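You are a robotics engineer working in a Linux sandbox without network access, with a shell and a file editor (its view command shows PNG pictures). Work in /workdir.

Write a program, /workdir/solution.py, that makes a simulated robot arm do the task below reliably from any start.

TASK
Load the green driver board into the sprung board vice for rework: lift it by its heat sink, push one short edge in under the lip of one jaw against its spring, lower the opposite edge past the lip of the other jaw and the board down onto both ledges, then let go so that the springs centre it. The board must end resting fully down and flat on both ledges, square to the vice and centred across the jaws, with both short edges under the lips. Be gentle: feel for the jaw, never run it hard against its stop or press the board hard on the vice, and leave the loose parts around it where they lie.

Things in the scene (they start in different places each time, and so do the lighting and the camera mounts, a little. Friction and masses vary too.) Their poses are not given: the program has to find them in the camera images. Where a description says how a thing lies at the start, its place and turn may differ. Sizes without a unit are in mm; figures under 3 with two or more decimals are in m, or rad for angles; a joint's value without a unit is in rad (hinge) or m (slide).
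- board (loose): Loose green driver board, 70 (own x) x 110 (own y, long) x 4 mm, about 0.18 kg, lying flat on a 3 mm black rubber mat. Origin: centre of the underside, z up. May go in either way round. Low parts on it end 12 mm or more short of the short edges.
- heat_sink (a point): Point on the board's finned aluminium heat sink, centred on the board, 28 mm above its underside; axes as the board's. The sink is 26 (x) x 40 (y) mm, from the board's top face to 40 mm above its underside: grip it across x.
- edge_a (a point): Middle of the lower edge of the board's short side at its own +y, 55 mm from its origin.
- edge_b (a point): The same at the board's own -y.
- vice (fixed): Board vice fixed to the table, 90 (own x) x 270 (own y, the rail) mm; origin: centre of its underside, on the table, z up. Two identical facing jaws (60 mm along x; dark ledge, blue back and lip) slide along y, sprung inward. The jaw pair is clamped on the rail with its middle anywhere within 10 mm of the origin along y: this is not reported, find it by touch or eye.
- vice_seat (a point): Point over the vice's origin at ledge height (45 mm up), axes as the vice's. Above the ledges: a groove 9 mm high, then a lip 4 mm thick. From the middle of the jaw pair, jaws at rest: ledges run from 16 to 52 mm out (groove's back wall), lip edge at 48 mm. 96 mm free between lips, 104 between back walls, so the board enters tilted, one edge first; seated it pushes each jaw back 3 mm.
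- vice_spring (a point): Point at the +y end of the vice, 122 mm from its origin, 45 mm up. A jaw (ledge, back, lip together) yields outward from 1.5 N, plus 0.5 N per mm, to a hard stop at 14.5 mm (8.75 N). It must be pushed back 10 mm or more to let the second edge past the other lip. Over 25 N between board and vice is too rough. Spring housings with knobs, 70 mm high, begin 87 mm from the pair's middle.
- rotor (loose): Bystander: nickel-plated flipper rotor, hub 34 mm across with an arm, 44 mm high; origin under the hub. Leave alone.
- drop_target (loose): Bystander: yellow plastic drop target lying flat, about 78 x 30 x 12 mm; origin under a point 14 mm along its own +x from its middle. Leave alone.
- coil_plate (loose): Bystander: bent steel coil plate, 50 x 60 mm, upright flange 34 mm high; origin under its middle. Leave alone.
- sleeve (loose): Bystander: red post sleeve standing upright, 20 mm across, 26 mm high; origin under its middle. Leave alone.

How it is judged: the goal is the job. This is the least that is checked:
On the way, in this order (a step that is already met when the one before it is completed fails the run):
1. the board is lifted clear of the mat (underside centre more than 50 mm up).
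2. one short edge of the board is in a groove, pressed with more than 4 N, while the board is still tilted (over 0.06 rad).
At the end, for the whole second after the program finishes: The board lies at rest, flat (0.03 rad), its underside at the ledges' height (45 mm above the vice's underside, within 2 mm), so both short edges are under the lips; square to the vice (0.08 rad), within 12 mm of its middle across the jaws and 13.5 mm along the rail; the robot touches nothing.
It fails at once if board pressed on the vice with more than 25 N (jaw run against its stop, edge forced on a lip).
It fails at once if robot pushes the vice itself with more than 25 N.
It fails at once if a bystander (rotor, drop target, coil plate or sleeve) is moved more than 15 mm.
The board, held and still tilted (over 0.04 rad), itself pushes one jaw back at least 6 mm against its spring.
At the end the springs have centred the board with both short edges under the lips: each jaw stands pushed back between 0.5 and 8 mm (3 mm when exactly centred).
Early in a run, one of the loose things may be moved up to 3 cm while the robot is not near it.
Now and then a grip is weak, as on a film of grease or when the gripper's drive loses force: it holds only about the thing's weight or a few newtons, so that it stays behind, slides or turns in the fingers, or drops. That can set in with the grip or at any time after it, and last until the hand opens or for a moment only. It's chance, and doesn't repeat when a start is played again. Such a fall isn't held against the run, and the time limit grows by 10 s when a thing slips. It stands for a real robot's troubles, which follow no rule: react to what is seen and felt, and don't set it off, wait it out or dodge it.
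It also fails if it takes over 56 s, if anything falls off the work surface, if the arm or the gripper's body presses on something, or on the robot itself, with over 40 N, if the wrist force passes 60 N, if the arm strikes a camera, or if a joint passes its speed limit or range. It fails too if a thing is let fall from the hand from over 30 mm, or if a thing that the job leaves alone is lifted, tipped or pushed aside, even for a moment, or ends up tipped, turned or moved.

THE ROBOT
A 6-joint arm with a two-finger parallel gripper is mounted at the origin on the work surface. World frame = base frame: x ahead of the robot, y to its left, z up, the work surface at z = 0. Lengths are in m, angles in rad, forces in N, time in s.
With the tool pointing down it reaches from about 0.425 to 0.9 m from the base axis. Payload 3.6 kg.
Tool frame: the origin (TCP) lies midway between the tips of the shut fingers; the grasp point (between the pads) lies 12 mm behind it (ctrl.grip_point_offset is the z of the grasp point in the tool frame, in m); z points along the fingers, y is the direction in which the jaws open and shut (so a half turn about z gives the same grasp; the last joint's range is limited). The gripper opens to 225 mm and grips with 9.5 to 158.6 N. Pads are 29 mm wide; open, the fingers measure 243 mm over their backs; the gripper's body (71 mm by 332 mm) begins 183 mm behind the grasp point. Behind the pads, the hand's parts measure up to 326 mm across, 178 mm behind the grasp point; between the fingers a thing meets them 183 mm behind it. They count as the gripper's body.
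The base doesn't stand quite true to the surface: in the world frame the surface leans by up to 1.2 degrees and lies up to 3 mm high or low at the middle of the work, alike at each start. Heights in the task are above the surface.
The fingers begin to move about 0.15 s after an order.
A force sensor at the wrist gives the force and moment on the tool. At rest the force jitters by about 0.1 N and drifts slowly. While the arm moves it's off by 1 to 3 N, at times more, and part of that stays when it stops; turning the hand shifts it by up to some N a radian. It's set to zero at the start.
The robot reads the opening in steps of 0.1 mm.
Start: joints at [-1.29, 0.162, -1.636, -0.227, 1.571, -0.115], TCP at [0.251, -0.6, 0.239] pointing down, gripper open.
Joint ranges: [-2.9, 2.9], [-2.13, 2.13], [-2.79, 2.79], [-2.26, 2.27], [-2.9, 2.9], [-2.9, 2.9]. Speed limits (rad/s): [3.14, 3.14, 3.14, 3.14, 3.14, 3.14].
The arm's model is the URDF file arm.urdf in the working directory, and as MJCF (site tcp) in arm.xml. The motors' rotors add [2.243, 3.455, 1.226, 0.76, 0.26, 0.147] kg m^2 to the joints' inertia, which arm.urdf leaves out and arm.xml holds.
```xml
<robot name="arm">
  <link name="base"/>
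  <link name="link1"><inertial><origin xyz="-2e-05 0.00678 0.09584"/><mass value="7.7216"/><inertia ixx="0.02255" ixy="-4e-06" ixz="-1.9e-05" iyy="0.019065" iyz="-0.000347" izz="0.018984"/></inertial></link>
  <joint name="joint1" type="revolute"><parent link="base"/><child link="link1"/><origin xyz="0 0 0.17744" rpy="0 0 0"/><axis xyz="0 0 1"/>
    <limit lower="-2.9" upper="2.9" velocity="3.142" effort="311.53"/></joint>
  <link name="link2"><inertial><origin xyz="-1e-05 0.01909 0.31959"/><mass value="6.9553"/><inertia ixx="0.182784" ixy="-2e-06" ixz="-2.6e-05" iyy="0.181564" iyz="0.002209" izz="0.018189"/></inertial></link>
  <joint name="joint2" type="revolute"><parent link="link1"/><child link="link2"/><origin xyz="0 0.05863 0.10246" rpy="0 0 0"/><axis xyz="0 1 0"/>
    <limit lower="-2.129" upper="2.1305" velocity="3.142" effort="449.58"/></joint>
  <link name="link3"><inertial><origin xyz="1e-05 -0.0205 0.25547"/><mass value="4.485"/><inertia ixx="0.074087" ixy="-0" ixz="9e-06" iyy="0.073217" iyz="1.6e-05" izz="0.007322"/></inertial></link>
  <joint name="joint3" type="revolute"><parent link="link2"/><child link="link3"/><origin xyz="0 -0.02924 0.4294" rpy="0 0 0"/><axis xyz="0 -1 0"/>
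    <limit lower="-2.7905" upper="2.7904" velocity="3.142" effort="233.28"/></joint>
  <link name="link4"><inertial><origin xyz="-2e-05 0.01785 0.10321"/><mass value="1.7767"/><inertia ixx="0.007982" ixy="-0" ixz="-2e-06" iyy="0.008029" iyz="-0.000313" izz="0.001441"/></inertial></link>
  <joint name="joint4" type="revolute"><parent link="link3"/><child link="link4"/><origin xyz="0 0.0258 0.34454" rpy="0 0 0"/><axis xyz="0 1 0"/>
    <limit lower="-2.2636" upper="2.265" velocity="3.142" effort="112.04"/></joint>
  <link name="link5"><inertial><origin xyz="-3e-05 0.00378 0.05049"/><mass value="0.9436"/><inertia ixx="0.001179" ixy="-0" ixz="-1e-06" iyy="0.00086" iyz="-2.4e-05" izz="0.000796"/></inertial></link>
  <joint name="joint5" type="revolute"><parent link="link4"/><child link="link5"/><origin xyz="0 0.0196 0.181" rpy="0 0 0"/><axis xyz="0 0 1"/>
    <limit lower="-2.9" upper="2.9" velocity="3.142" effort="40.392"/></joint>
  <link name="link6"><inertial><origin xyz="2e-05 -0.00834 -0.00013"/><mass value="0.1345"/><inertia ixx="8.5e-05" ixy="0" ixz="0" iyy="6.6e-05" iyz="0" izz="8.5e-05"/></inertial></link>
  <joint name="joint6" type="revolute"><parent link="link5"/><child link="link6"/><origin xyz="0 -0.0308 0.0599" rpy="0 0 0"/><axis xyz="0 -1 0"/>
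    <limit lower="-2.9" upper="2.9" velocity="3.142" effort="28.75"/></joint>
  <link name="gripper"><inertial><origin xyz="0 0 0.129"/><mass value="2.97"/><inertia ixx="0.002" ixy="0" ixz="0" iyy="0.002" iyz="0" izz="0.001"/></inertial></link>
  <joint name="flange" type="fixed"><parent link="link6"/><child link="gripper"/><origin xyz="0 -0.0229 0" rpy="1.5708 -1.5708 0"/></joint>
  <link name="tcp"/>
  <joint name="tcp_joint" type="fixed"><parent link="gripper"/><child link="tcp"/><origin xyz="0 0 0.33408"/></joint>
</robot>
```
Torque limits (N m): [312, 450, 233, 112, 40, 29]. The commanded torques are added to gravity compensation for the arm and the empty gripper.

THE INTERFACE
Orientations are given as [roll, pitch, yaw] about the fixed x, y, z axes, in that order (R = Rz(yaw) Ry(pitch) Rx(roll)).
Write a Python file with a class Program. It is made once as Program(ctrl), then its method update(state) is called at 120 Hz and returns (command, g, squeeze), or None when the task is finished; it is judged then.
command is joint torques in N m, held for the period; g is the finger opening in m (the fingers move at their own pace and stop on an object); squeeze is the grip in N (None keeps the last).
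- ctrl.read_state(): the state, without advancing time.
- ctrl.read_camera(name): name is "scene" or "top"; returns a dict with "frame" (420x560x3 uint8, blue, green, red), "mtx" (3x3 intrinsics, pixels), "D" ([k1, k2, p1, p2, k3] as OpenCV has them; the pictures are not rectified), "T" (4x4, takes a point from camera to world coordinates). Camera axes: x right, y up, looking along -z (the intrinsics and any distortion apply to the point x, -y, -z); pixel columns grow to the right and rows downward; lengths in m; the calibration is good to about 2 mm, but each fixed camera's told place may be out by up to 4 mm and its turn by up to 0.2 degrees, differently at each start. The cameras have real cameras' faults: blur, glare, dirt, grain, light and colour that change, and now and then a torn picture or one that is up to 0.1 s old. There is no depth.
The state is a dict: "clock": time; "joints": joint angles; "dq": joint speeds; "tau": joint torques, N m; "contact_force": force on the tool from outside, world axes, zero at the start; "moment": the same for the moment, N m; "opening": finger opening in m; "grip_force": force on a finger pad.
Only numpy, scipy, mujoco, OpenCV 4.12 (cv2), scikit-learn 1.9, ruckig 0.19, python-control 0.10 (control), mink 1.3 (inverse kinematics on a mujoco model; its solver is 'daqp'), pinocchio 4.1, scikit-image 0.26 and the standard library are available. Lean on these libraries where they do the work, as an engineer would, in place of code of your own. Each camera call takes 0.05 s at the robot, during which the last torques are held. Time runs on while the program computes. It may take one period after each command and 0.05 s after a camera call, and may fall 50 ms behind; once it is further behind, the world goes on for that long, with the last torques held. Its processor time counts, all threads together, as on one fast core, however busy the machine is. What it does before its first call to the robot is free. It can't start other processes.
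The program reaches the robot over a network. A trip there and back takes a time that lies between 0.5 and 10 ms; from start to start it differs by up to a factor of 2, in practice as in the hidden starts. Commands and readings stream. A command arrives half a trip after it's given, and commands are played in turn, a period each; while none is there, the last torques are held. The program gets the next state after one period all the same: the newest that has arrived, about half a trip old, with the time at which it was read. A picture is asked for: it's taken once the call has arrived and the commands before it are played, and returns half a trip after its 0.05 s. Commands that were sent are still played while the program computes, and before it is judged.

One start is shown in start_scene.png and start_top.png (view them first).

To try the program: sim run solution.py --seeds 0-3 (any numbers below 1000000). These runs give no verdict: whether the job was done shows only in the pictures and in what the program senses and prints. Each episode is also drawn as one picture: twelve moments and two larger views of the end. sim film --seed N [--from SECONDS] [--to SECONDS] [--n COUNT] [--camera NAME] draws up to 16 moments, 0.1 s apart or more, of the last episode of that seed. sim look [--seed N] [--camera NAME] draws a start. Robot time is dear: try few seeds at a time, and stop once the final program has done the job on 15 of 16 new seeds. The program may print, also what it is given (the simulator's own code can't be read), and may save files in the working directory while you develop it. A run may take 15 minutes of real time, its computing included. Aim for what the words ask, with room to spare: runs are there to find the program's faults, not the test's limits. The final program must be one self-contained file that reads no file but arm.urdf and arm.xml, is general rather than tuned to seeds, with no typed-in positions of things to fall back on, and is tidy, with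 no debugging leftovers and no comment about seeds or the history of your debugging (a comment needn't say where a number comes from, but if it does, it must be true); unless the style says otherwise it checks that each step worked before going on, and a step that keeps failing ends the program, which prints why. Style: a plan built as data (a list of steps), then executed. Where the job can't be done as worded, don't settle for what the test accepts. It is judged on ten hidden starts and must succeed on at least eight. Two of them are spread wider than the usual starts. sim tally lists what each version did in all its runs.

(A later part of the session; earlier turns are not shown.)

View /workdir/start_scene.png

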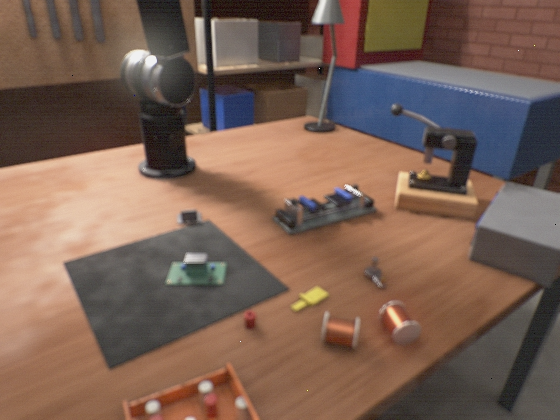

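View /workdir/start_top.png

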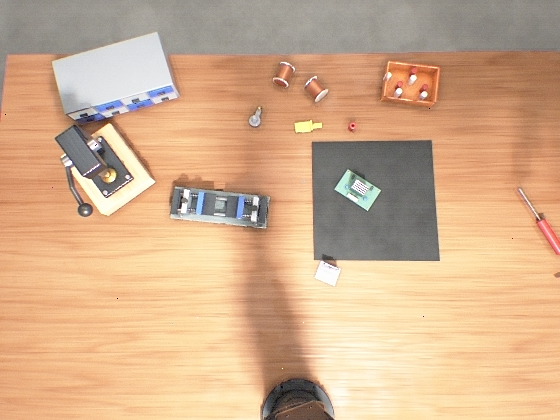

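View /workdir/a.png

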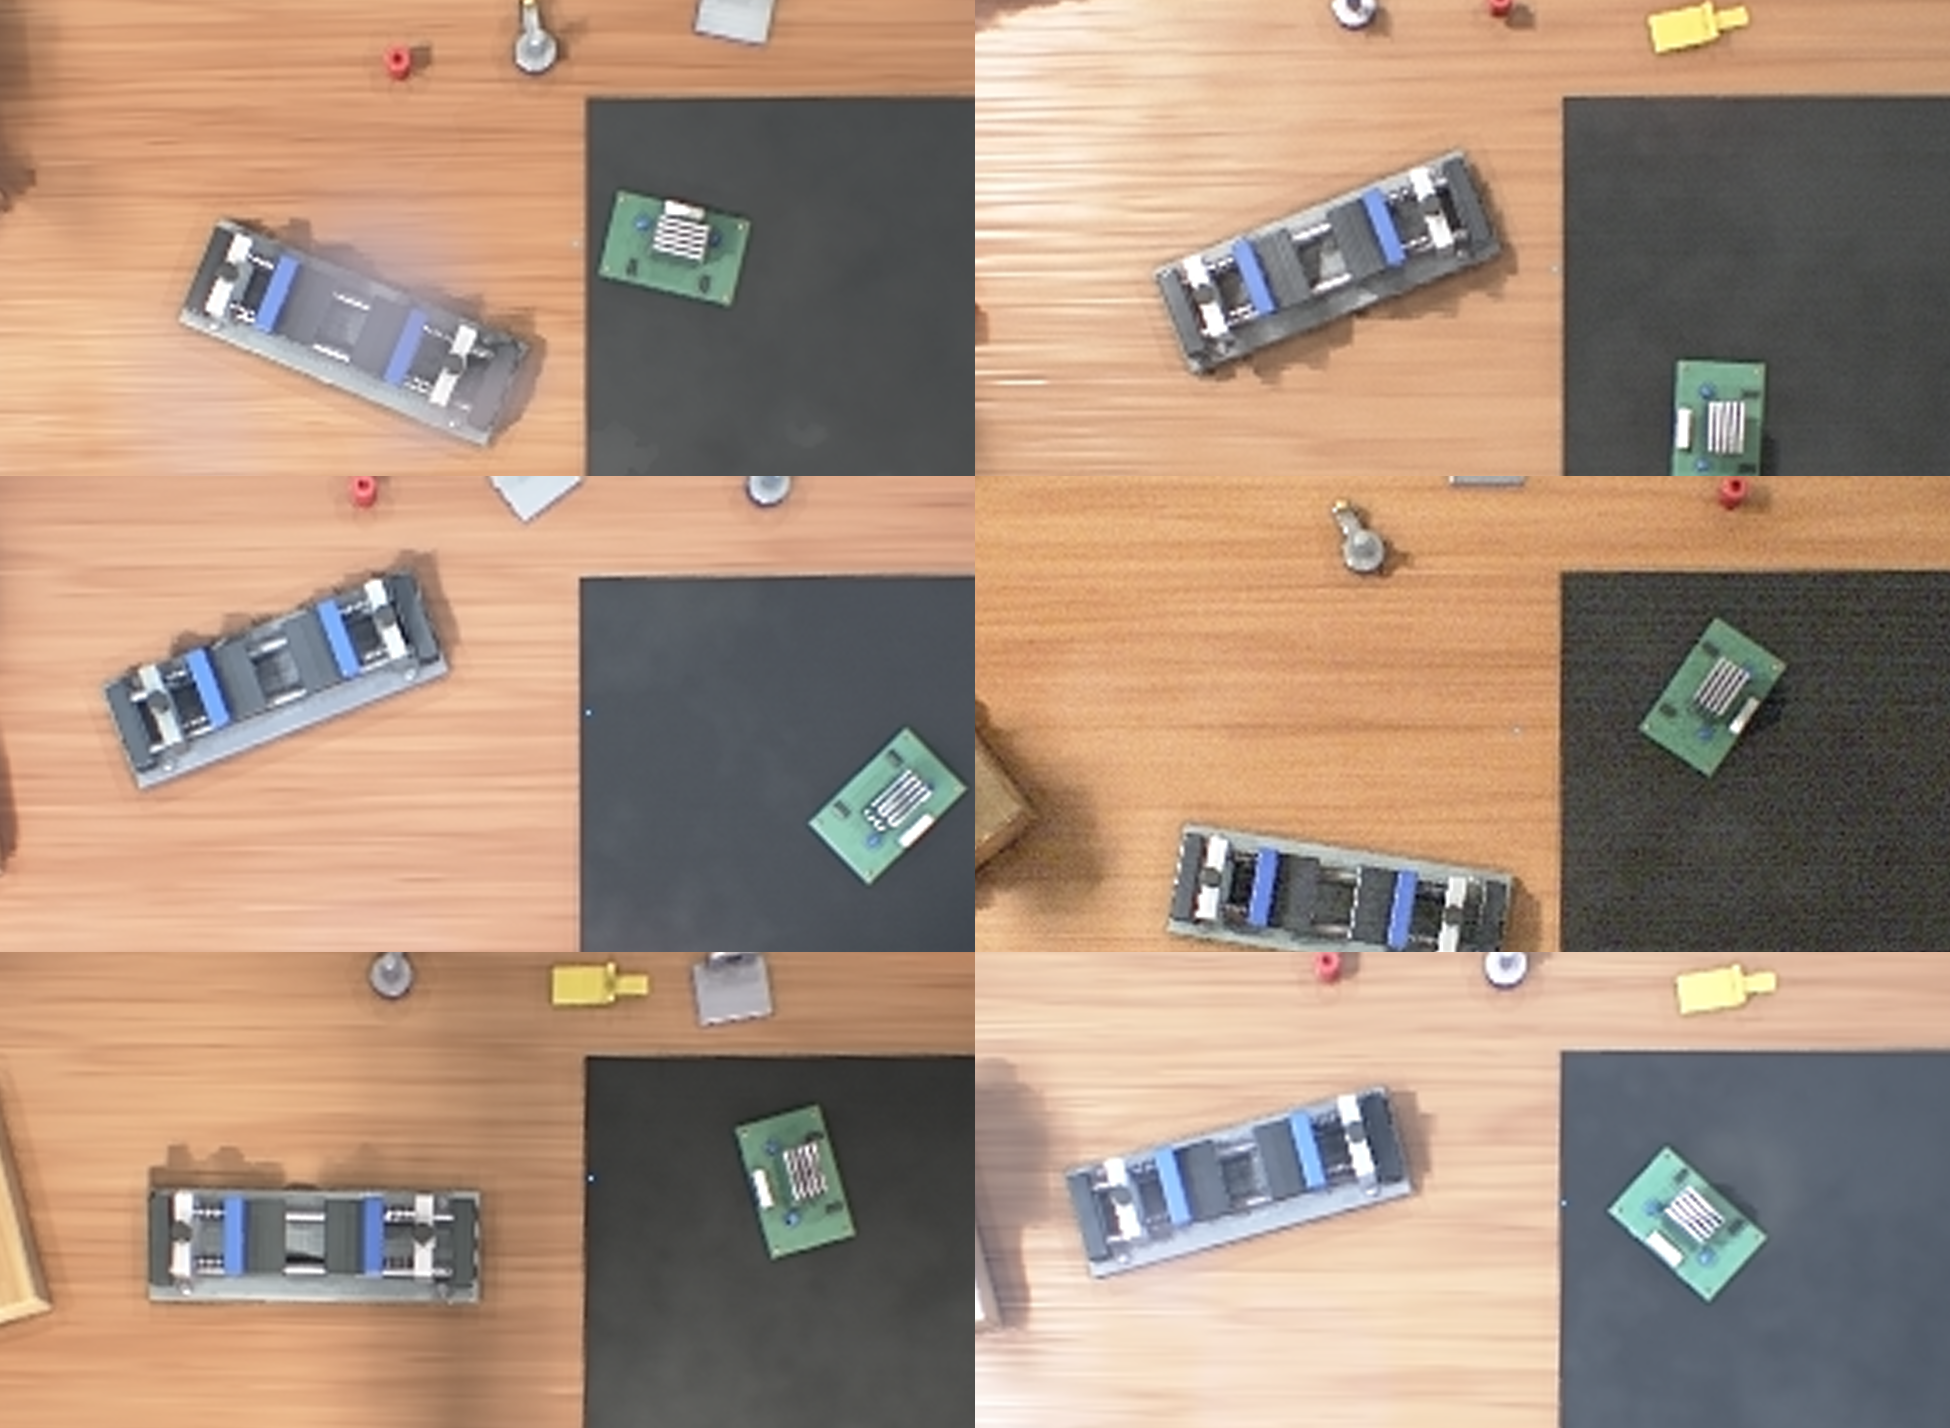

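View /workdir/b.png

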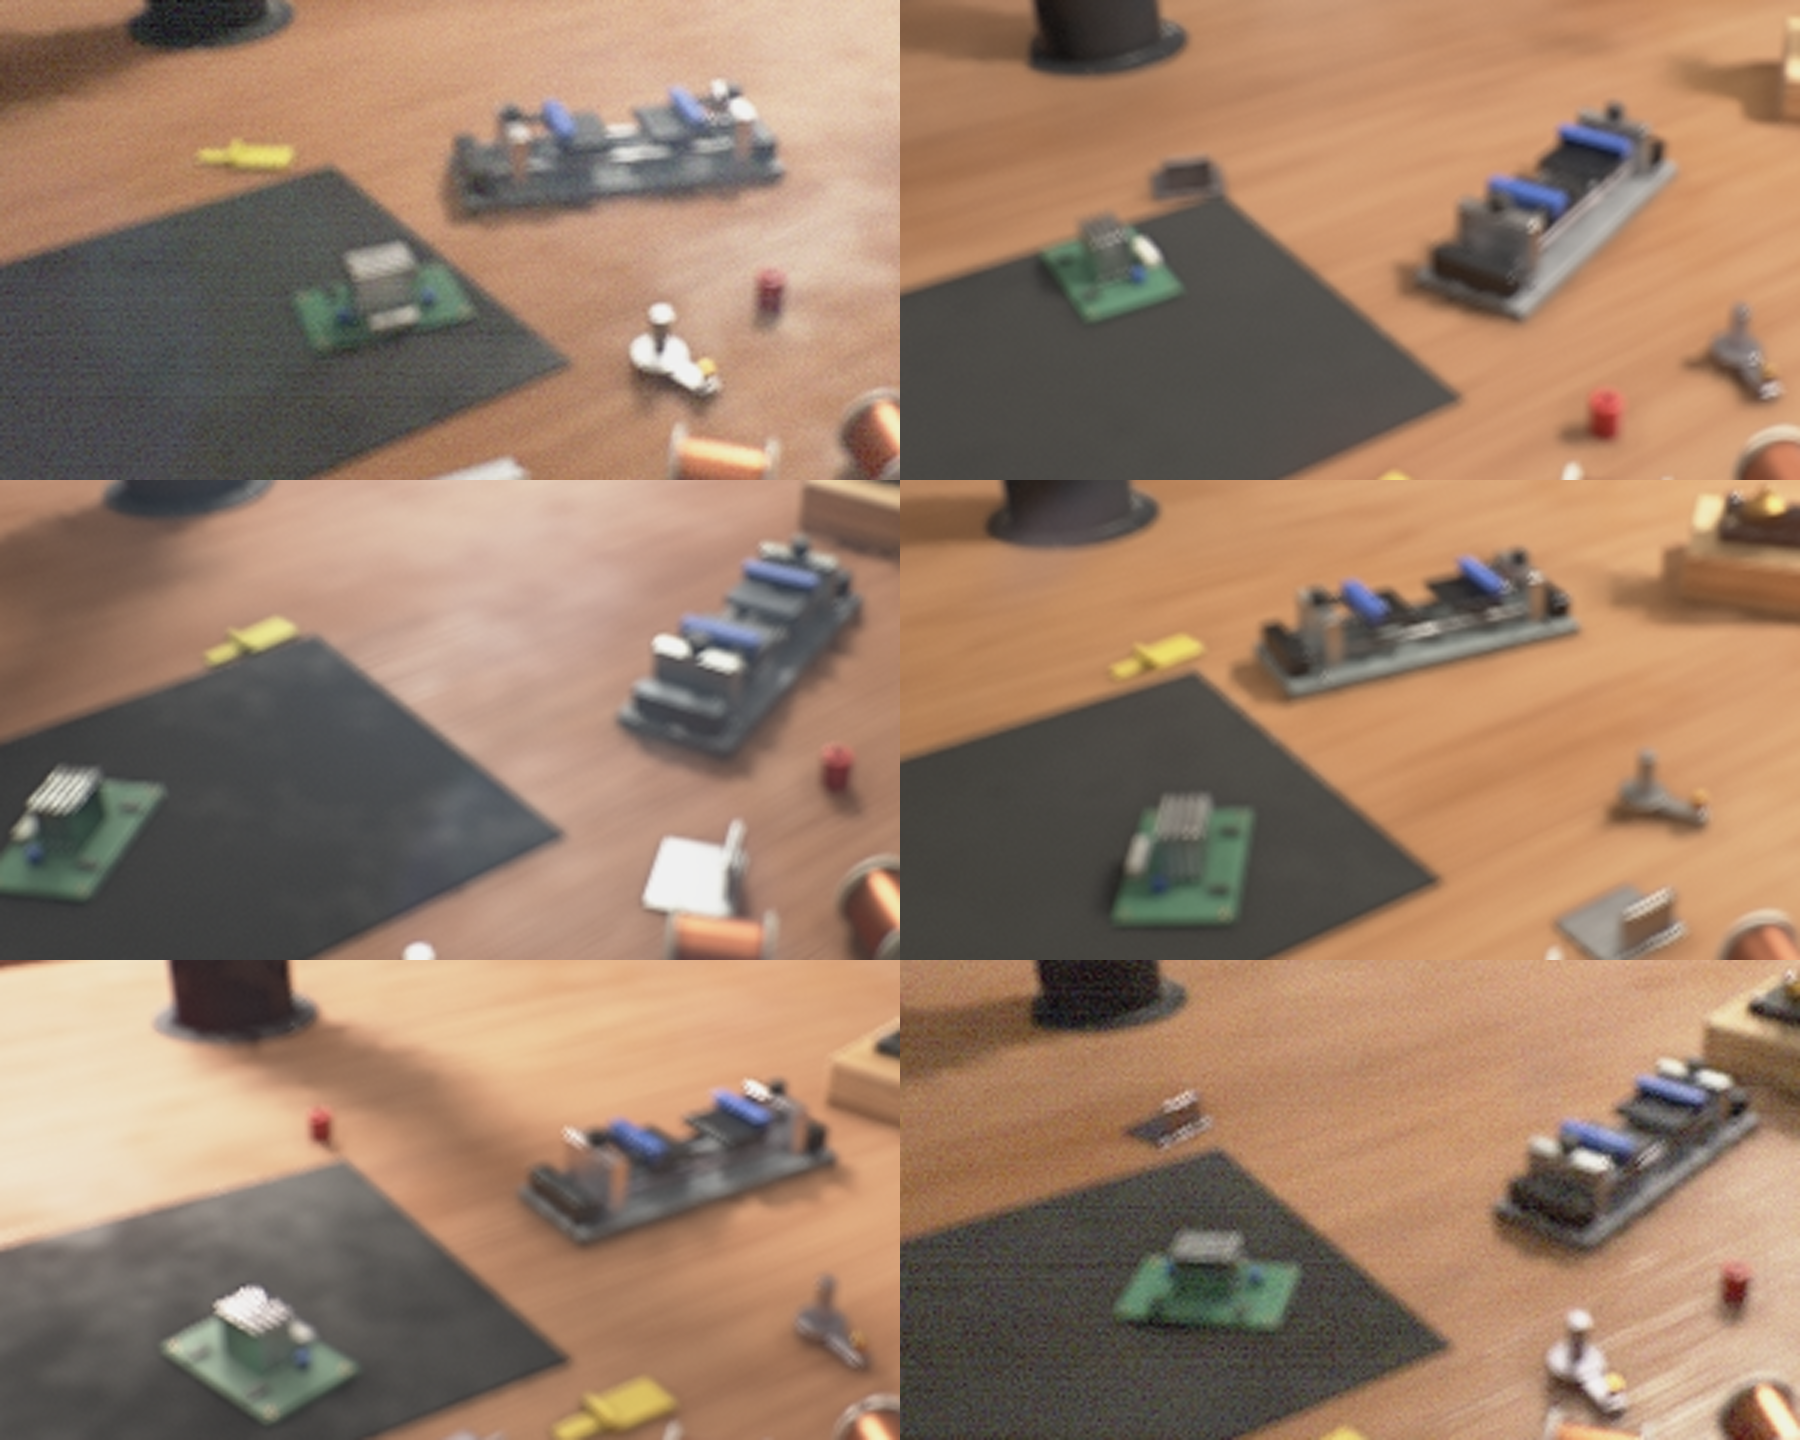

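```bash
cd /workdir; cat > vis.py <<'E'
import cv2
import numpy as np
from scipy.optimize import least_squares
from scipy.spatial.transform import Rotation
def pose(xyz=(0, 0, 0), rotvec=(0, 0, 0)):
    T = np.eye(4)
    T[:3, :3] = Rotation.from_rotvec(rotvec).as_matrix()
    T[:3, 3] = xyz
    return T
def apply(T, p): return np.asarray(p) @ T[:3, :3].T + T[:3, 3]
class View:
    def __init__(self, shots):
        s=shots[0]; self.K,self.D,self.T=s['mtx'],s['D'],s['T']
        self.bgr=np.median([s['frame'] for s in shots],axis=0).astype(np.float32)
    def project(self,P):
        p=(P.reshape(-1,3)-self.T[:3,3])@self.T[:3,:3]*[1,-1,-1]
        return cv2.projectPoints(p,np.zeros(3),np.zeros(3),self.K,self.D)[0].reshape(P.shape[:-1]+(2,))
E
cat > t1.py <<'E'
from vis import *
import pickle,glob,time
rows=[]
for f in sorted(glob.glob('data/p*.pkl')):
    d=pickle.load(open(f,'rb'))
    v=View(d['top'][:3]); s=View(d['scene'][:3])
    b,g,r=cv2.split(v.bgr)
    blue=b-np.maximum(g,r)
    b,g,r=cv2.split(s.bgr)
    gs=(g-np.maximum(r,b))/(g+20)
    g2=g-(r+b)/2
    b,g,r=cv2.split(v.bgr)
    gt=(g-np.maximum(r,b))/(g+20)
    rows.append(np.hstack([np.clip(blue*3+60,0,255)[30:280,30:330],np.clip(gt*600+60,0,255)[30:280,250:450],np.clip(gs*600+60,0,255)[120:370,50:400],np.clip(g2*4+60,0,255)[120:370,50:400]]))
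cv2.imwrite('a.png',np.vstack(rows))
E
python t1.py
```

View /workdir/a.png

```text
[ WARN:0@1.181] global loadsave.cpp:1063 imwrite_ Unsupported depth image for selected encoder is fallbacked to CV_8U.
```

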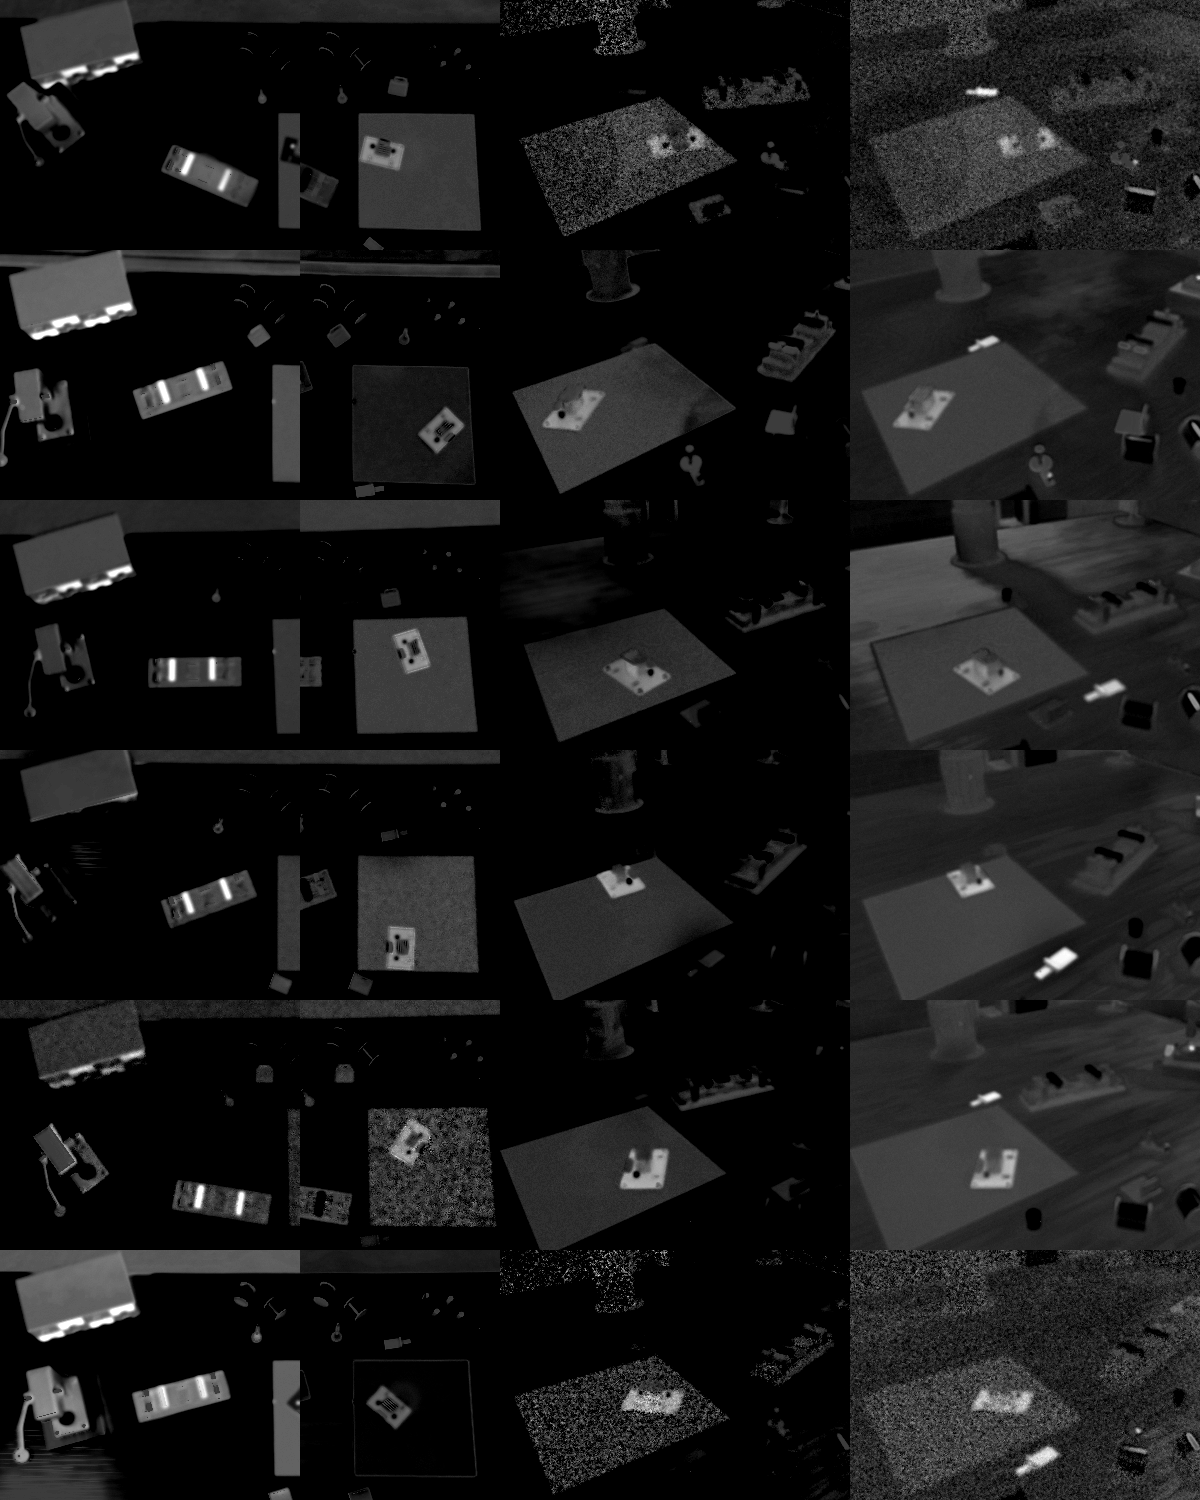

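```bash
cd /workdir; cat > vis.py <<'E'
import itertools

import cv2
import mink
import mujoco
import numpy as np
import ruckig
from scipy.optimize import least_squares
from scipy.spatial.transform import Rotation
from scipy.special import expit

MM = 1e-3
DT = 1 / 120

# Board, in its own frame.
HALF_WIDTH, HALF_LENGTH, THICKNESS = 35 * MM, 55 * MM, 4 * MM
SINK_WIDTH, SINK_TOP, GRIP_HEIGHT = 26 * MM, 40 * MM, 29 * MM
MAT = 3 * MM

# Vice, in the seat frame: the middle of the jaw pair at ledge height, y along the rail.
LEDGE_HEIGHT = 45 * MM
LIP_EDGE, BACK_WALL, JAW_OUTSIDE, LIP_TOP = 48 * MM, 52 * MM, 60 * MM, 13 * MM
PRELOAD, SPRING_RATE = 1.5, 500.0


class StepFailed(Exception):
    """A step's own check says that it did not work."""


# ---------------------------------------------------------------- geometry

def pose(xyz=(0, 0, 0), rotvec=(0, 0, 0)):
    T = np.eye(4)
    T[:3, :3] = Rotation.from_rotvec(rotvec).as_matrix()
    T[:3, 3] = xyz
    return T


def apply(T, points):
    return np.asarray(points) @ T[:3, :3].T + T[:3, 3]


def between(A, B):
    """Shift and rotation vector that lead from pose A to pose B, in A's axes."""
    D = np.linalg.inv(A) @ B
    return D[:3, 3], Rotation.from_matrix(D[:3, :3]).as_rotvec()


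def box(x, y, z):
    return np.array(list(itertools.product(x, y, z)), float)


HALF_TURN = pose(rotvec=(0, 0, np.pi))


# ---------------------------------------------------------------- vision

BOARD_PLATE = box((-HALF_WIDTH, HALF_WIDTH), (-HALF_LENGTH, HALF_LENGTH), (MM, THICKNESS))
BOARD_PARTS = [box((-.013, .013), (-.020, .020), (THICKNESS, SINK_TOP)),
               box((-.034, .034), (-.016, .016), (THICKNESS, .012))]
FINGERS = box((-.030, .030), (-.018, .018), (.015, .200))
JAW_BARS = [box((-.030, .030), (s * LIP_EDGE, s * JAW_OUTSIDE), (.006, LIP_TOP)) for s in (1, -1)]


class View:
    """A few pictures from one camera, merged against grain and tears, as colour maps."""

    def __init__(self, shots):
        self.K, self.D, self.T = shots[0]["mtx"], shots[0]["D"], shots[0]["T"]
        p, q, r = (shot["frame"] for shot in shots)
        median = np.maximum(np.minimum(p, q), np.minimum(np.maximum(p, q), r))
        b, g, r = cv2.split(cv2.GaussianBlur(median.astype(np.float32), (0, 0), 0.8))
        self.maps = {"green": np.maximum(np.minimum(g - (r + b) / 2, g - r), 0),
                     "blue": np.maximum(b - np.maximum(g, r), 0)}

    def project(self, points):
        local = (points.reshape(-1, 3) - self.T[:3, 3]) @ self.T[:3, :3] * [1, -1, -1]
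        pixels = cv2.projectPoints(local, np.zeros(3), np.zeros(3), self.K, self.D)[0]
        return pixels.reshape(points.shape[:-1] + (2,))

    def on_plane(self, pixels, z):
        """World points at height z that are seen at the given pixels."""
        xy = cv2.undistortPoints(np.reshape(pixels, (-1, 1, 2)).astype(float), self.K, self.D)[:, 0]
        rays = (np.c_[xy, np.ones(len(xy))] * [1, -1, -1]) @ self.T[:3, :3].T
        return self.T[:3, 3] + rays * ((z - self.T[2, 3]) / rays[:, 2:])


def depth_inside(corners, pixels):
    """Distance of each pixel inside the convex outline of the corners (negative outside)."""
    hull = corners[cv2.convexHull(corners.astype(np.float32), returnPoints=False)[:, 0]]
    edges = np.roll(hull, -1, axis=0) - hull
    normals = edges[:, ::-1] * [-1, 1] / np.linalg.norm(edges, axis=1, keepdims=True)
    return (normals @ pixels.T - np.sum(normals * hull, axis=1, keepdims=True)).min(axis=0)


class Outline:
    """The pixels of one view around the outline of some coloured boxes."""

    def __init__(self, view, colour, boxes, hiders, T, shift, band):
        self.view, self.boxes = view, np.array(boxes)
        corners = view.project(apply(T, self.boxes)) + shift
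        image = view.maps[colour]
        low = np.maximum(corners.min(axis=(0, 1)) - band, 0).astype(int)
        high = np.minimum(corners.max(axis=(0, 1)) + band + 1, image.shape[::-1]).astype(int)
        pixels = np.mgrid[low[0]:max(low[0], high[0]), low[1]:max(low[1], high[1])].reshape(2, -1).T
        keep = np.abs(np.max([depth_inside(c, pixels) for c in corners], axis=0)) < band
        for hider in hiders:
            keep &= depth_inside(view.project(apply(T, hider)) + shift, pixels) < -1
        if keep.sum() < 30:
            raise StepFailed(f"the {colour} outline is out of sight")
        self.pixels = pixels[keep]
        values = image[self.pixels[:, 1], self.pixels[:, 0]]
        self.values = (values - values.mean()) / (values.std() + 1e-6)

    def compare(self, T, shift):
        """Residuals against the outline drawn at pose T, and the correlation with it."""
        corners = self.view.project(apply(T, self.boxes)) + shift
        drawn = sum(expit(depth_inside(c, self.pixels) / 0.8) for c in corners)
        drawn = (drawn - drawn.mean()) / (drawn.std() + 1e-6)
        return self.values - drawn, np.mean(self.values * drawn)


def fit_pose(views, shifts, colour, boxes, hiders, guess, spread, shift_spread, bands=(6, 4)):
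    """Fit a pose to the outlines in the views, and with it each camera's pixel offset.

    spread: how far the pose may be from the guess (x, y, z, roll, pitch, yaw in its own axes).
    Yields between passes so that the servo keeps running; returns (pose, offsets, worst match).
    """
    names = list(views)

    def unpack(p):
        d = p[:6] * spread
        moved = {n: shifts[n] + s * shift_spread for n, s in zip(names, p[6:].reshape(-1, 2))}
        return guess @ pose(d[:3], d[3:]), moved

    def residuals(p):
        T, moved = unpack(p)
        return np.concatenate([o.compare(T, moved[n])[0] for n, o in outlines.items()] + [p])

    p = np.zeros(6 + 2 * len(names))
    for band in bands:
        T, moved = unpack(p)
        outlines = {n: Outline(views[n], colour, boxes, hiders, T, moved[n], band) for n in names}
        yield
        p = least_squares(residuals, p, method="lm", ftol=1e-3, x_scale=1.0, diff_step=None).x
        yield
    T, moved = unpack(p)
    return T, moved, min(o.compare(T, moved[n])[1] for n, o in outlines.items())


def search(view, colour, boxes, z):
    """Best place and turn, within the arm's reach, of flat-lying coloured boxes whose tops are at z."""
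    cell, half = 4 * MM, 21
    xs, ys = np.arange(0.2, 1.0, cell), np.arange(-0.7, 0.7, cell)
    grid = np.stack(np.meshgrid(xs, ys, z, indexing="ij"), axis=-1)[:, :, 0]
    coarse = view.project(grid[::4, ::4].copy()).astype(np.float32)
    rows, columns = np.mgrid[:len(xs), :len(ys)].astype(np.float32) / 4
    lookup = cv2.remap(coarse, columns, rows, cv2.INTER_LINEAR, borderMode=cv2.BORDER_REPLICATE)
    plan_view = cv2.remap(view.maps[colour], lookup, None, cv2.INTER_LINEAR)
    plan_view += np.indices(plan_view.shape).sum(axis=0) % 2 * 4.0  # a floor under the contrast
    inner = grid[half:-half, half:-half]
    reachable = np.abs(np.hypot(inner[..., 0], inner[..., 1]) - 0.65) < 0.3
    cells = np.mgrid[-half:half + 1, -half:half + 1].reshape(2, -1).T * cell
    best = (-1.0, None)
    for yaw in np.arange(0, np.pi, np.pi / 24):
        yield
        turn = pose(rotvec=(0, 0, yaw))
        template = sum(expit(depth_inside(apply(turn, b)[::2, :2], cells) / (2 * MM)) for b in boxes)
        template = template.reshape(2 * half + 1, -1).astype(np.float32)
        score = cv2.matchTemplate(plan_view, template, cv2.TM_CCOEFF_NORMED) * reachable
        at = np.unravel_index(score.argmax(), score.shape)
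        if score[at] > best[0]:
            best = (score[at], pose(inner[at] - [0, 0, boxes[0][:, 2].max()], (0, 0, yaw)))
    return best
E
cat > t1.py <<'E'
from vis import *
import pickle,glob,time
cv2.setNumThreads(1)
def run(g):
    t=time.process_time();m=0;t0=t
    try:
        while 1:
            next(g); n=time.process_time(); m=max(m,n-t); t=n
    except StopIteration as e:
        run.t=(round(m*1e3),round((time.process_time()-t0)*1e3)); return e.value
def s(T): return np.round(T[:3,3]*1e3,1),np.round(Rotation.from_matrix(T[:3,:3]).as_euler('xyz'),3)
if __name__=='__main__':
 for f in sorted(glob.glob('data/p*.pkl')):
    d=pickle.load(open(f,'rb'))
    V={k:View(d[k][:3]) for k in ('top','scene')}
    z={k:np.zeros(2) for k in V}
    sc,B=run(search(V['top'],'green',[BOARD_PLATE],MAT+THICKNESS));print(f,'B',round(sc,2),*s(B),run.t)
    for vs in (['top'],['scene'],['top','scene']):
        B2,sh,m=run(fit_pose({k:V[k] for k in vs},z,'green',[BOARD_PLATE],BOARD_PARTS,B,np.array([.01,.01,.004,.1,.1,.1]) if len(vs)>1 else np.array([.01,.01,1e-5,1e-4,1e-4,.1]),1.2));print('   ',vs,*s(B2),[v.round(1) for v in sh.values()],round(m,2),run.t)
    sc,S=run(search(V['top'],'blue',JAW_BARS,LEDGE_HEIGHT+LIP_TOP));print('  S',round(sc,2),*s(S),run.t)
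    for vs in (['top'],['scene'],['top','scene']):
        B2,sh2,m=run(fit_pose({k:V[k] for k in vs},sh,'blue',JAW_BARS,[],S,np.array([.01,.01,.01,.03,.03,.1]) if len(vs)>1 else np.array([.01,.01,1e-5,1e-4,1e-4,.1]),.2));print('   ',vs,*s(B2),[v.round(1) for v in sh2.values()],round(m,2),run.t)
E
OMP_NUM_THREADS=1 python t1.py
```

```text
data/p00.pkl B 0.79 [ 604. -120.    3.] [0.   0.   2.88] (12, 73)
    ['top'] [ 605.8 -122.7    3. ] [ 0.    -0.     2.899] [array([-0.1, -0.2])] 0.95 (21, 35)
    ['scene'] [ 593.4 -119.7    3. ] [-0.     0.     2.872] [array([ 0.6, -0.6])] 0.88 (22, 38)
    ['top', 'scene'] [ 604.2 -123.4    9.6] [0.016 0.08  2.89 ] [array([-0.7, -0.3]), array([ 0.1, -0.8])] 0.89 (52, 88)
  S 0.87 [540. 144.  45.] [0.    0.    2.749] (8, 61)
    ['top'] [538.6 144.   45. ] [-0.    0.    2.75] [array([-0.7, -0.3])] 0.92 (18, 29)
    ['scene'] [539.4 145.4  45. ] [-0.     0.     2.708] [array([ 0.1, -0.9])] 0.89 (18, 28)
    ['top', 'scene'] [539.4 144.2  46.6] [-0.007  0.065  2.73 ] [array([-0.5, -0.2]), array([ 0.3, -0.7])] 0.91 (65, 93)
data/p01.pkl B 0.83 [ 540. -296.    3.] [0.    0.    0.785] (9, 57)
    ['top'] [ 540.1 -297.7    3. ] [-0.    -0.     0.772] [array([ 0.1, -0. ])] 0.98 (16, 26)
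    ['scene'] [ 536.1 -298.5    3. ] [-0.     0.     0.758] [array([-0.6, -0.6])] 0.96 (20, 33)
    ['top', 'scene'] [ 539.  -299.     5.5] [-0.001  0.038  0.772] [array([-0.7, -0.3]), array([-0.8, -0.5])] 0.97 (37, 63)
  S 0.85 [640. 196.  45.] [0.    0.    0.393] (8, 61)
    ['top'] [641.5 195.6  45. ] [-0.     0.     0.358] [array([-0.7, -0.3])] 0.91 (27, 40)
    ['scene'] [655.1 194.8  45. ] [-0.    -0.     0.335] [array([-0.7, -0.3])] 0.92 (49, 72)
    ['top', 'scene'] [646.5 199.1  39.6] [ 0.002 -0.015  0.348] [array([0. , 0.3]), array([ 0. , -0.6])] 0.89 (84, 107)
data/p02.pkl B 0.8 [ 620. -220.    3.] [0.    0.    1.833] (8, 59)
    ['top'] [ 620.4 -220.7    3. ] [-0.   -0.    1.85] [array([-0. , -0.2])] 0.96 (14, 27)
    ['scene'] [ 620.6 -218.9    3. ] [ 0.    -0.     1.833] [array([-0.3, -2.4])] 0.83 (21, 34)
    ['top', 'scene'] [ 619.5 -218.8    7.3] [ 0.026 -0.032  1.845] [array([ 0.3, -0.2]), array([ 0.1, -0.5])] 0.84 (46, 80)
  S 0.93 [568. 176.  45.] [0. 0. 0.] (8, 60)
    ['top'] [568.  175.4  45. ] [ 0.     0.    -0.003] [array([ 0.3, -0.2])] 0.95 (24, 35)
    ['scene'] [570.8 176.9  45. ] [ 0.   -0.   -0.03] [array([ 0.1, -0.4])] 0.9 (25, 36)
    ['top', 'scene'] [569.6 176.4  44.6] [ 0.007 -0.073 -0.026] [array([ 0.6, -0. ]), array([ 0.4, -0.5])] 0.92 (50, 71)
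data/p03.pkl B 0.75 [ 460. -180.    3.] [0.    0.    1.571] (8, 61)
    ['top'] [ 457.5 -177.7    3. ] [-0.    -0.     1.506] [array([ 0. , -0.3])] 0.95 (21, 35)
    ['scene'] [ 449.7 -173.3    3. ] [-0.   -0.    1.53] [array([0.4, 0.5])] 0.96 (25, 43)
    ['top', 'scene'] [ 458.  -175.7    6.2] [-0.029  0.006  1.513] [array([ 0.5, -0. ]), array([ 0.3, -0.1])] 0.95 (51, 83)
  S 0.92 [592. 144.  45.] [0.    0.    0.393] (8, 61)
    ['top'] [592.7 143.9  45. ] [0.    0.    0.371] [array([ 0.5, -0. ])] 0.93 (23, 36)
    ['scene'] [596.4 145.   45. ] [-0.    -0.     0.355] [array([0.3, 0. ])] 0.93 (27, 37)
    ['top', 'scene'] [594.3 145.2  43.8] [-0.003 -0.009  0.364] [array([0.8, 0.2]), array([ 0.6, -0.1])] 0.93 (56, 77)
data/p04.pkl B 0.81 [ 628. -172.    3.] [0.    0.    1.047] (9, 63)
    ['top'] [ 628.6 -173.     3. ] [-0.    -0.     0.986] [array([ 0.2, -0.1])] 0.95 (21, 33)
    ['scene'] [ 617.3 -170.6    3. ] [-0.     0.     0.967] [array([ 0. , -1.4])] 0.94 (26, 42)
    ['top', 'scene'] [ 627.1 -174.1   10.7] [-0.021  0.002  0.976] [array([-0.7, -0. ]), array([-0.3, -1.3])] 0.95 (61, 94)
  S 0.95 [460. 132.  45.] [0.    0.    3.011] (8, 57)
    ['top'] [460.4 130.4  45. ] [-0.     0.     2.982] [array([-0.7, -0. ])] 0.96 (22, 33)
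    ['scene'] [458.6 133.4  45. ] [-0.     0.     2.942] [array([-0.3, -1.3])] 0.93 (20, 30)
    ['top', 'scene'] [461.2 130.7  47.1] [-0.004  0.06   2.965] [array([-0.6,  0.1]), array([-0.1, -1.3])] 0.94 (43, 71)
data/p05.pkl B 0.79 [ 588. -156.    3.] [0.    0.    2.356] (9, 59)
    ['top'] [ 586.9 -154.5    3. ] [-0.    -0.     2.397] [array([-0.2, -0.1])] 0.96 (19, 31)
    ['scene'] [ 583.2 -152.7    3. ] [0.    0.    2.391] [array([-0.9, -1.9])] 0.89 (21, 33)
    ['top', 'scene'] [ 587.  -154.6    8.4] [0.026 0.041 2.408] [array([-0.5,  0.3]), array([-0.7, -0.6])] 0.9 (47, 72)
  S 0.69 [620. 200.  45.] [0.    0.    0.262] (8, 63)
    ['top'] [620.4 200.8  45. ] [-0.     0.     0.256] [array([-0.5,  0.3])] 0.82 (22, 33)
    ['scene'] [626.3 205.6  45. ] [ 0.    -0.     0.233] [array([-0.6, -0.6])] 0.91 (30, 43)
    ['top', 'scene'] [623.3 203.6  44.4] [ 0.003 -0.016  0.249] [array([0.2, 0.8]), array([ 0.1, -0.8])] 0.81 (67, 89)
```

```bash
cd /workdir; cat > arm.py <<'E'


# ---------------------------------------------------------------- arm

class Servo:
    """Computed-torque PID on a joint reference, which is set directly or from a tool pose."""

    KP, KD, KI = 520.0, 38.0, 2600.0

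    def __init__(self):
        self.model = mujoco.MjModel.from_xml_path("arm.xml")
        self.model.opt.gravity[:] = 0  # the robot compensates gravity itself
        self.data = mujoco.MjData(self.model)
        self.kinematics = mink.Configuration(self.model)
        self.task = mink.FrameTask("tcp", "site", position_cost=1.0, orientation_cost=0.3)
        self.integral = np.zeros(6)

    def start(self, q):
        self.target = np.array(q, float)
        self.past = [self.target] * 3

    def tool_pose(self, q):
        self.kinematics.update(q)
        return self.kinematics.get_transform_frame_to_world("tcp", "site").as_matrix()

    def solve(self, T, seed, iterations):
        self.kinematics.update(seed)
        self.task.set_target(mink.SE3.from_matrix(T))
        for _ in range(iterations):
            step = mink.solve_ik(self.kinematics, [self.task], 1.0, "daqp", damping=1e-8)
            self.kinematics.integrate_inplace(step / max(1.0, np.abs(step).max() / 0.5), 1.0)
        return self.kinematics.q.copy()

    def aim(self, T):
        self.target = self.solve(T, self.target, 2)

    def torque(self, state):
        self.past = [self.target] + self.past[:2]
        new, mid, old = self.past
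        error = old - state["joints"]  # the reading is about two periods older than the command acts
        self.integral = np.clip(self.integral + self.KI * error * DT, -8.0, 8.0)
        self.data.qpos[:], self.data.qvel[:] = state["joints"], (new - mid) / DT
        mujoco.mj_forward(self.model, self.data)
        acceleration = ((new - 2 * mid + old) / DT ** 2 + self.KP * error
                        + self.KD * ((mid - old) / DT - state["dq"]) + self.integral)
        torque = np.zeros(6)
        mujoco.mj_mulM(self.model, self.data, torque, acceleration)
        return torque + self.data.qfrc_bias
E
cat > exp.py <<'E'

import pickle,os
GRASP=np.array([[0,1,0,0],[1,0,0,0],[0,0,-1,GRIP_HEIGHT-.0115],[0,0,0,1.]])
class Program:
    def __init__(s,ctrl):
        s.c=ctrl; s.servo=Servo(); s.g=0.0; s.sq=60; s.log=[]; s.tag=''; s.pics={}
        s.st=ctrl.read_state(); s.servo.start(s.st['joints']); s.run=s.main()
    def update(s,st):
        s.st=st
        try: next(s.run)
        except StopIteration:
            pickle.dump((s.log,s.pics),open('data/e%02d.pkl'%len(os.listdir('data')),'wb')); return None
        tau=s.servo.torque(st)
        s.log.append(dict(st,tag=s.tag,ref=s.servo.past[2],u=tau))
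        return tau,s.g,s.sq
    def wait(s,t):
        for _ in range(int(t/DT)): yield
    def look(s,names,tag):
        sh={n:[] for n in names}
        for i in range(3):
            for n in names:
                sh[n].append(s.c.read_camera(n)); yield from s.wait(.03)
        s.pics[tag]=(sh,s.servo.tool_pose(s.st['joints']))
        return {n:View(v) for n,v in sh.items()}
    def prof(s,d,v,a,j):
        n=len(d); i=ruckig.InputParameter(n); i.current_position=[0]*n;i.target_position=list(d)
        i.max_velocity=v;i.max_acceleration=a;i.max_jerk=j;i.synchronization=ruckig.Synchronization.Phase
        t=ruckig.Trajectory(n); ruckig.Ruckig(n).calculate(i,t)
        for k in range(1,int(t.duration/DT)+2): yield np.array(t.at_time(min(k*DT,t.duration))[0])
    def jmove(s,T):
        q0=s.servo.target; q=s.servo.solve(T,q0,20)
        for d in s.prof(q-q0,[1.6]*5+[2.2],[4]*5+[8],[25]*5+[50]):
            s.servo.target=q0+d; yield
    def line(s,T,v,stop=None):
        A=s.servo.tool_pose(s.servo.target); p,r=between(A,T); L=max(np.linalg.norm(p),np.linalg.norm(r)*.1,1e-6)
        for d in s.prof([L],[v],[.8],[8]):
            s.servo.aim(A@pose(p*d[0]/L,r*d[0]/L)); yield
            if stop and stop(): return True
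    def here(s): return s.servo.tool_pose(s.st['joints'])
    def touch(s,dz,v=.015):
        yield from s.wait(.25); f0=s.st['contact_force'][2]
        hit=yield from s.line(pose((0,0,-dz))@s.here(),v,lambda:s.st['contact_force'][2]-f0>4)
        T=s.here(); print(s.tag,hit,T[:3,3].round(4)); yield from s.wait(.15); return T
    def main(s):
        V=yield from s.look(['top','scene'],'start')
        z={k:np.zeros(2) for k in V}; flat=np.array([.01,.01,1e-5,1e-4,1e-4,.1]); top={'top':V['top']}
        sc,B=yield from search(V['top'],'green',[BOARD_PLATE],MAT+THICKNESS)
        B,_,m=yield from fit_pose(top,z,'green',[BOARD_PLATE],BOARD_PARTS,B,flat,.01)
        sc,S=yield from search(V['top'],'blue',JAW_BARS,.058)
        S,_,m=yield from fit_pose(top,z,'blue',JAW_BARS,[],S,flat,.01)
        if S[1,1]>0: S=S@HALF_TURN
        if B[1,1]>0: B=B@HALF_TURN
        G=GRASP
        print(B[:3,3],S[:3,3]); s.pics['BS']=(B,S)
        for x,y in [(.47,-.35),(.66,-.35),(.47,-.12)]:
            s.tag='move'; T=pose((x,y,0))@HALF_TURN@G; T[2,3]=.07
            yield from s.jmove(T); T[2,3]=.018; yield from s.line(T,.15); s.tag='mat'
            yield from s.touch(.03); T[2,3]=.08; s.tag='up'; yield from s.line(T,.2)
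        s.tag='hover';yield from s.jmove(pose((0,0,.045))@B@G); yield from s.wait(.2)
        yield from s.look(['top','scene'],'hover')
        s.tag='sink';T=yield from s.touch(.04)
        B[2,3]=T[2,3]-SINK_TOP
        s.tag='open';yield from s.line(pose((0,0,.004))@T,.1); s.g=.06; yield from s.wait(.7)
        yield from s.line(B@G,.08); s.g=0.0; s.tag='close'; yield from s.wait(.9)
        s.tag='lift';yield from s.line(pose((0,0,.09))@B@G,.2); yield from s.wait(.3)
        def E(y,z,t): return S@pose((0,y,z),(-t,0,0))@pose((0,-HALF_LENGTH,0))@G
        s.tag='carry';yield from s.jmove(E(.036,.045,.22))
        yield from s.line(E(.036,.016,.22),.1); yield from s.wait(.2)
        yield from s.look(['top','scene'],'held')
        s.tag='ledge';T=yield from s.touch(.03)
        S[2,3]+=apply(T@np.linalg.inv(G),[0,HALF_LENGTH,0])[2]-S[2,3]; print('ledge',S[2,3])
        s.tag='off';yield from s.line(E(.036,.002,.2),.05); yield from s.wait(.3)
        s.tag='push'; f0=s.st['contact_force'].copy()
        yield from s.line(E(.075,.002,.2),.010,lambda:-(s.st['contact_force']-f0)@S[:3,1]>7.5)
        s.tag='hold';yield from s.wait(.5)
        yield from s.look(['top','scene'],'pushed')
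        s.tag='back';yield from s.line(E(.036,.002,.2),.010);s.tag='rest';yield from s.wait(.5)
        s.pics['BS2']=(B,S)
E
cat vis.py arm.py exp.py > dev.py; sim run dev.py --seeds 2; ls data
```

```text
seed 2: ran (28.12 s, 0.08 s of it while the program computed)
  peaks (forces smoothed over 0.04 s; joint_speed as a share of its limit): {'wrist_N': 40.84, 'joint_speed': 0.7}
  printed:
    [ 0.62937052 -0.17349321  0.00300001] [0.46047681 0.13237094 0.04500005]
    mat True [ 0.4688 -0.3474  0.0135]
    mat True [ 0.6589 -0.3483  0.0122]
    mat True [ 0.4662 -0.1184  0.0096]
    sink True [ 0.6281 -0.1724  0.0514]
    ledge True [0.4583 0.1466 0.0781]
    ledge 0.04908189180871541
seed 2 drawn, picture: /workdir/pics/film_7_2.png
1 run
e06.pkl
p00.pkl
p01.pkl
p02.pkl
p03.pkl
p04.pkl
p05.pkl
```

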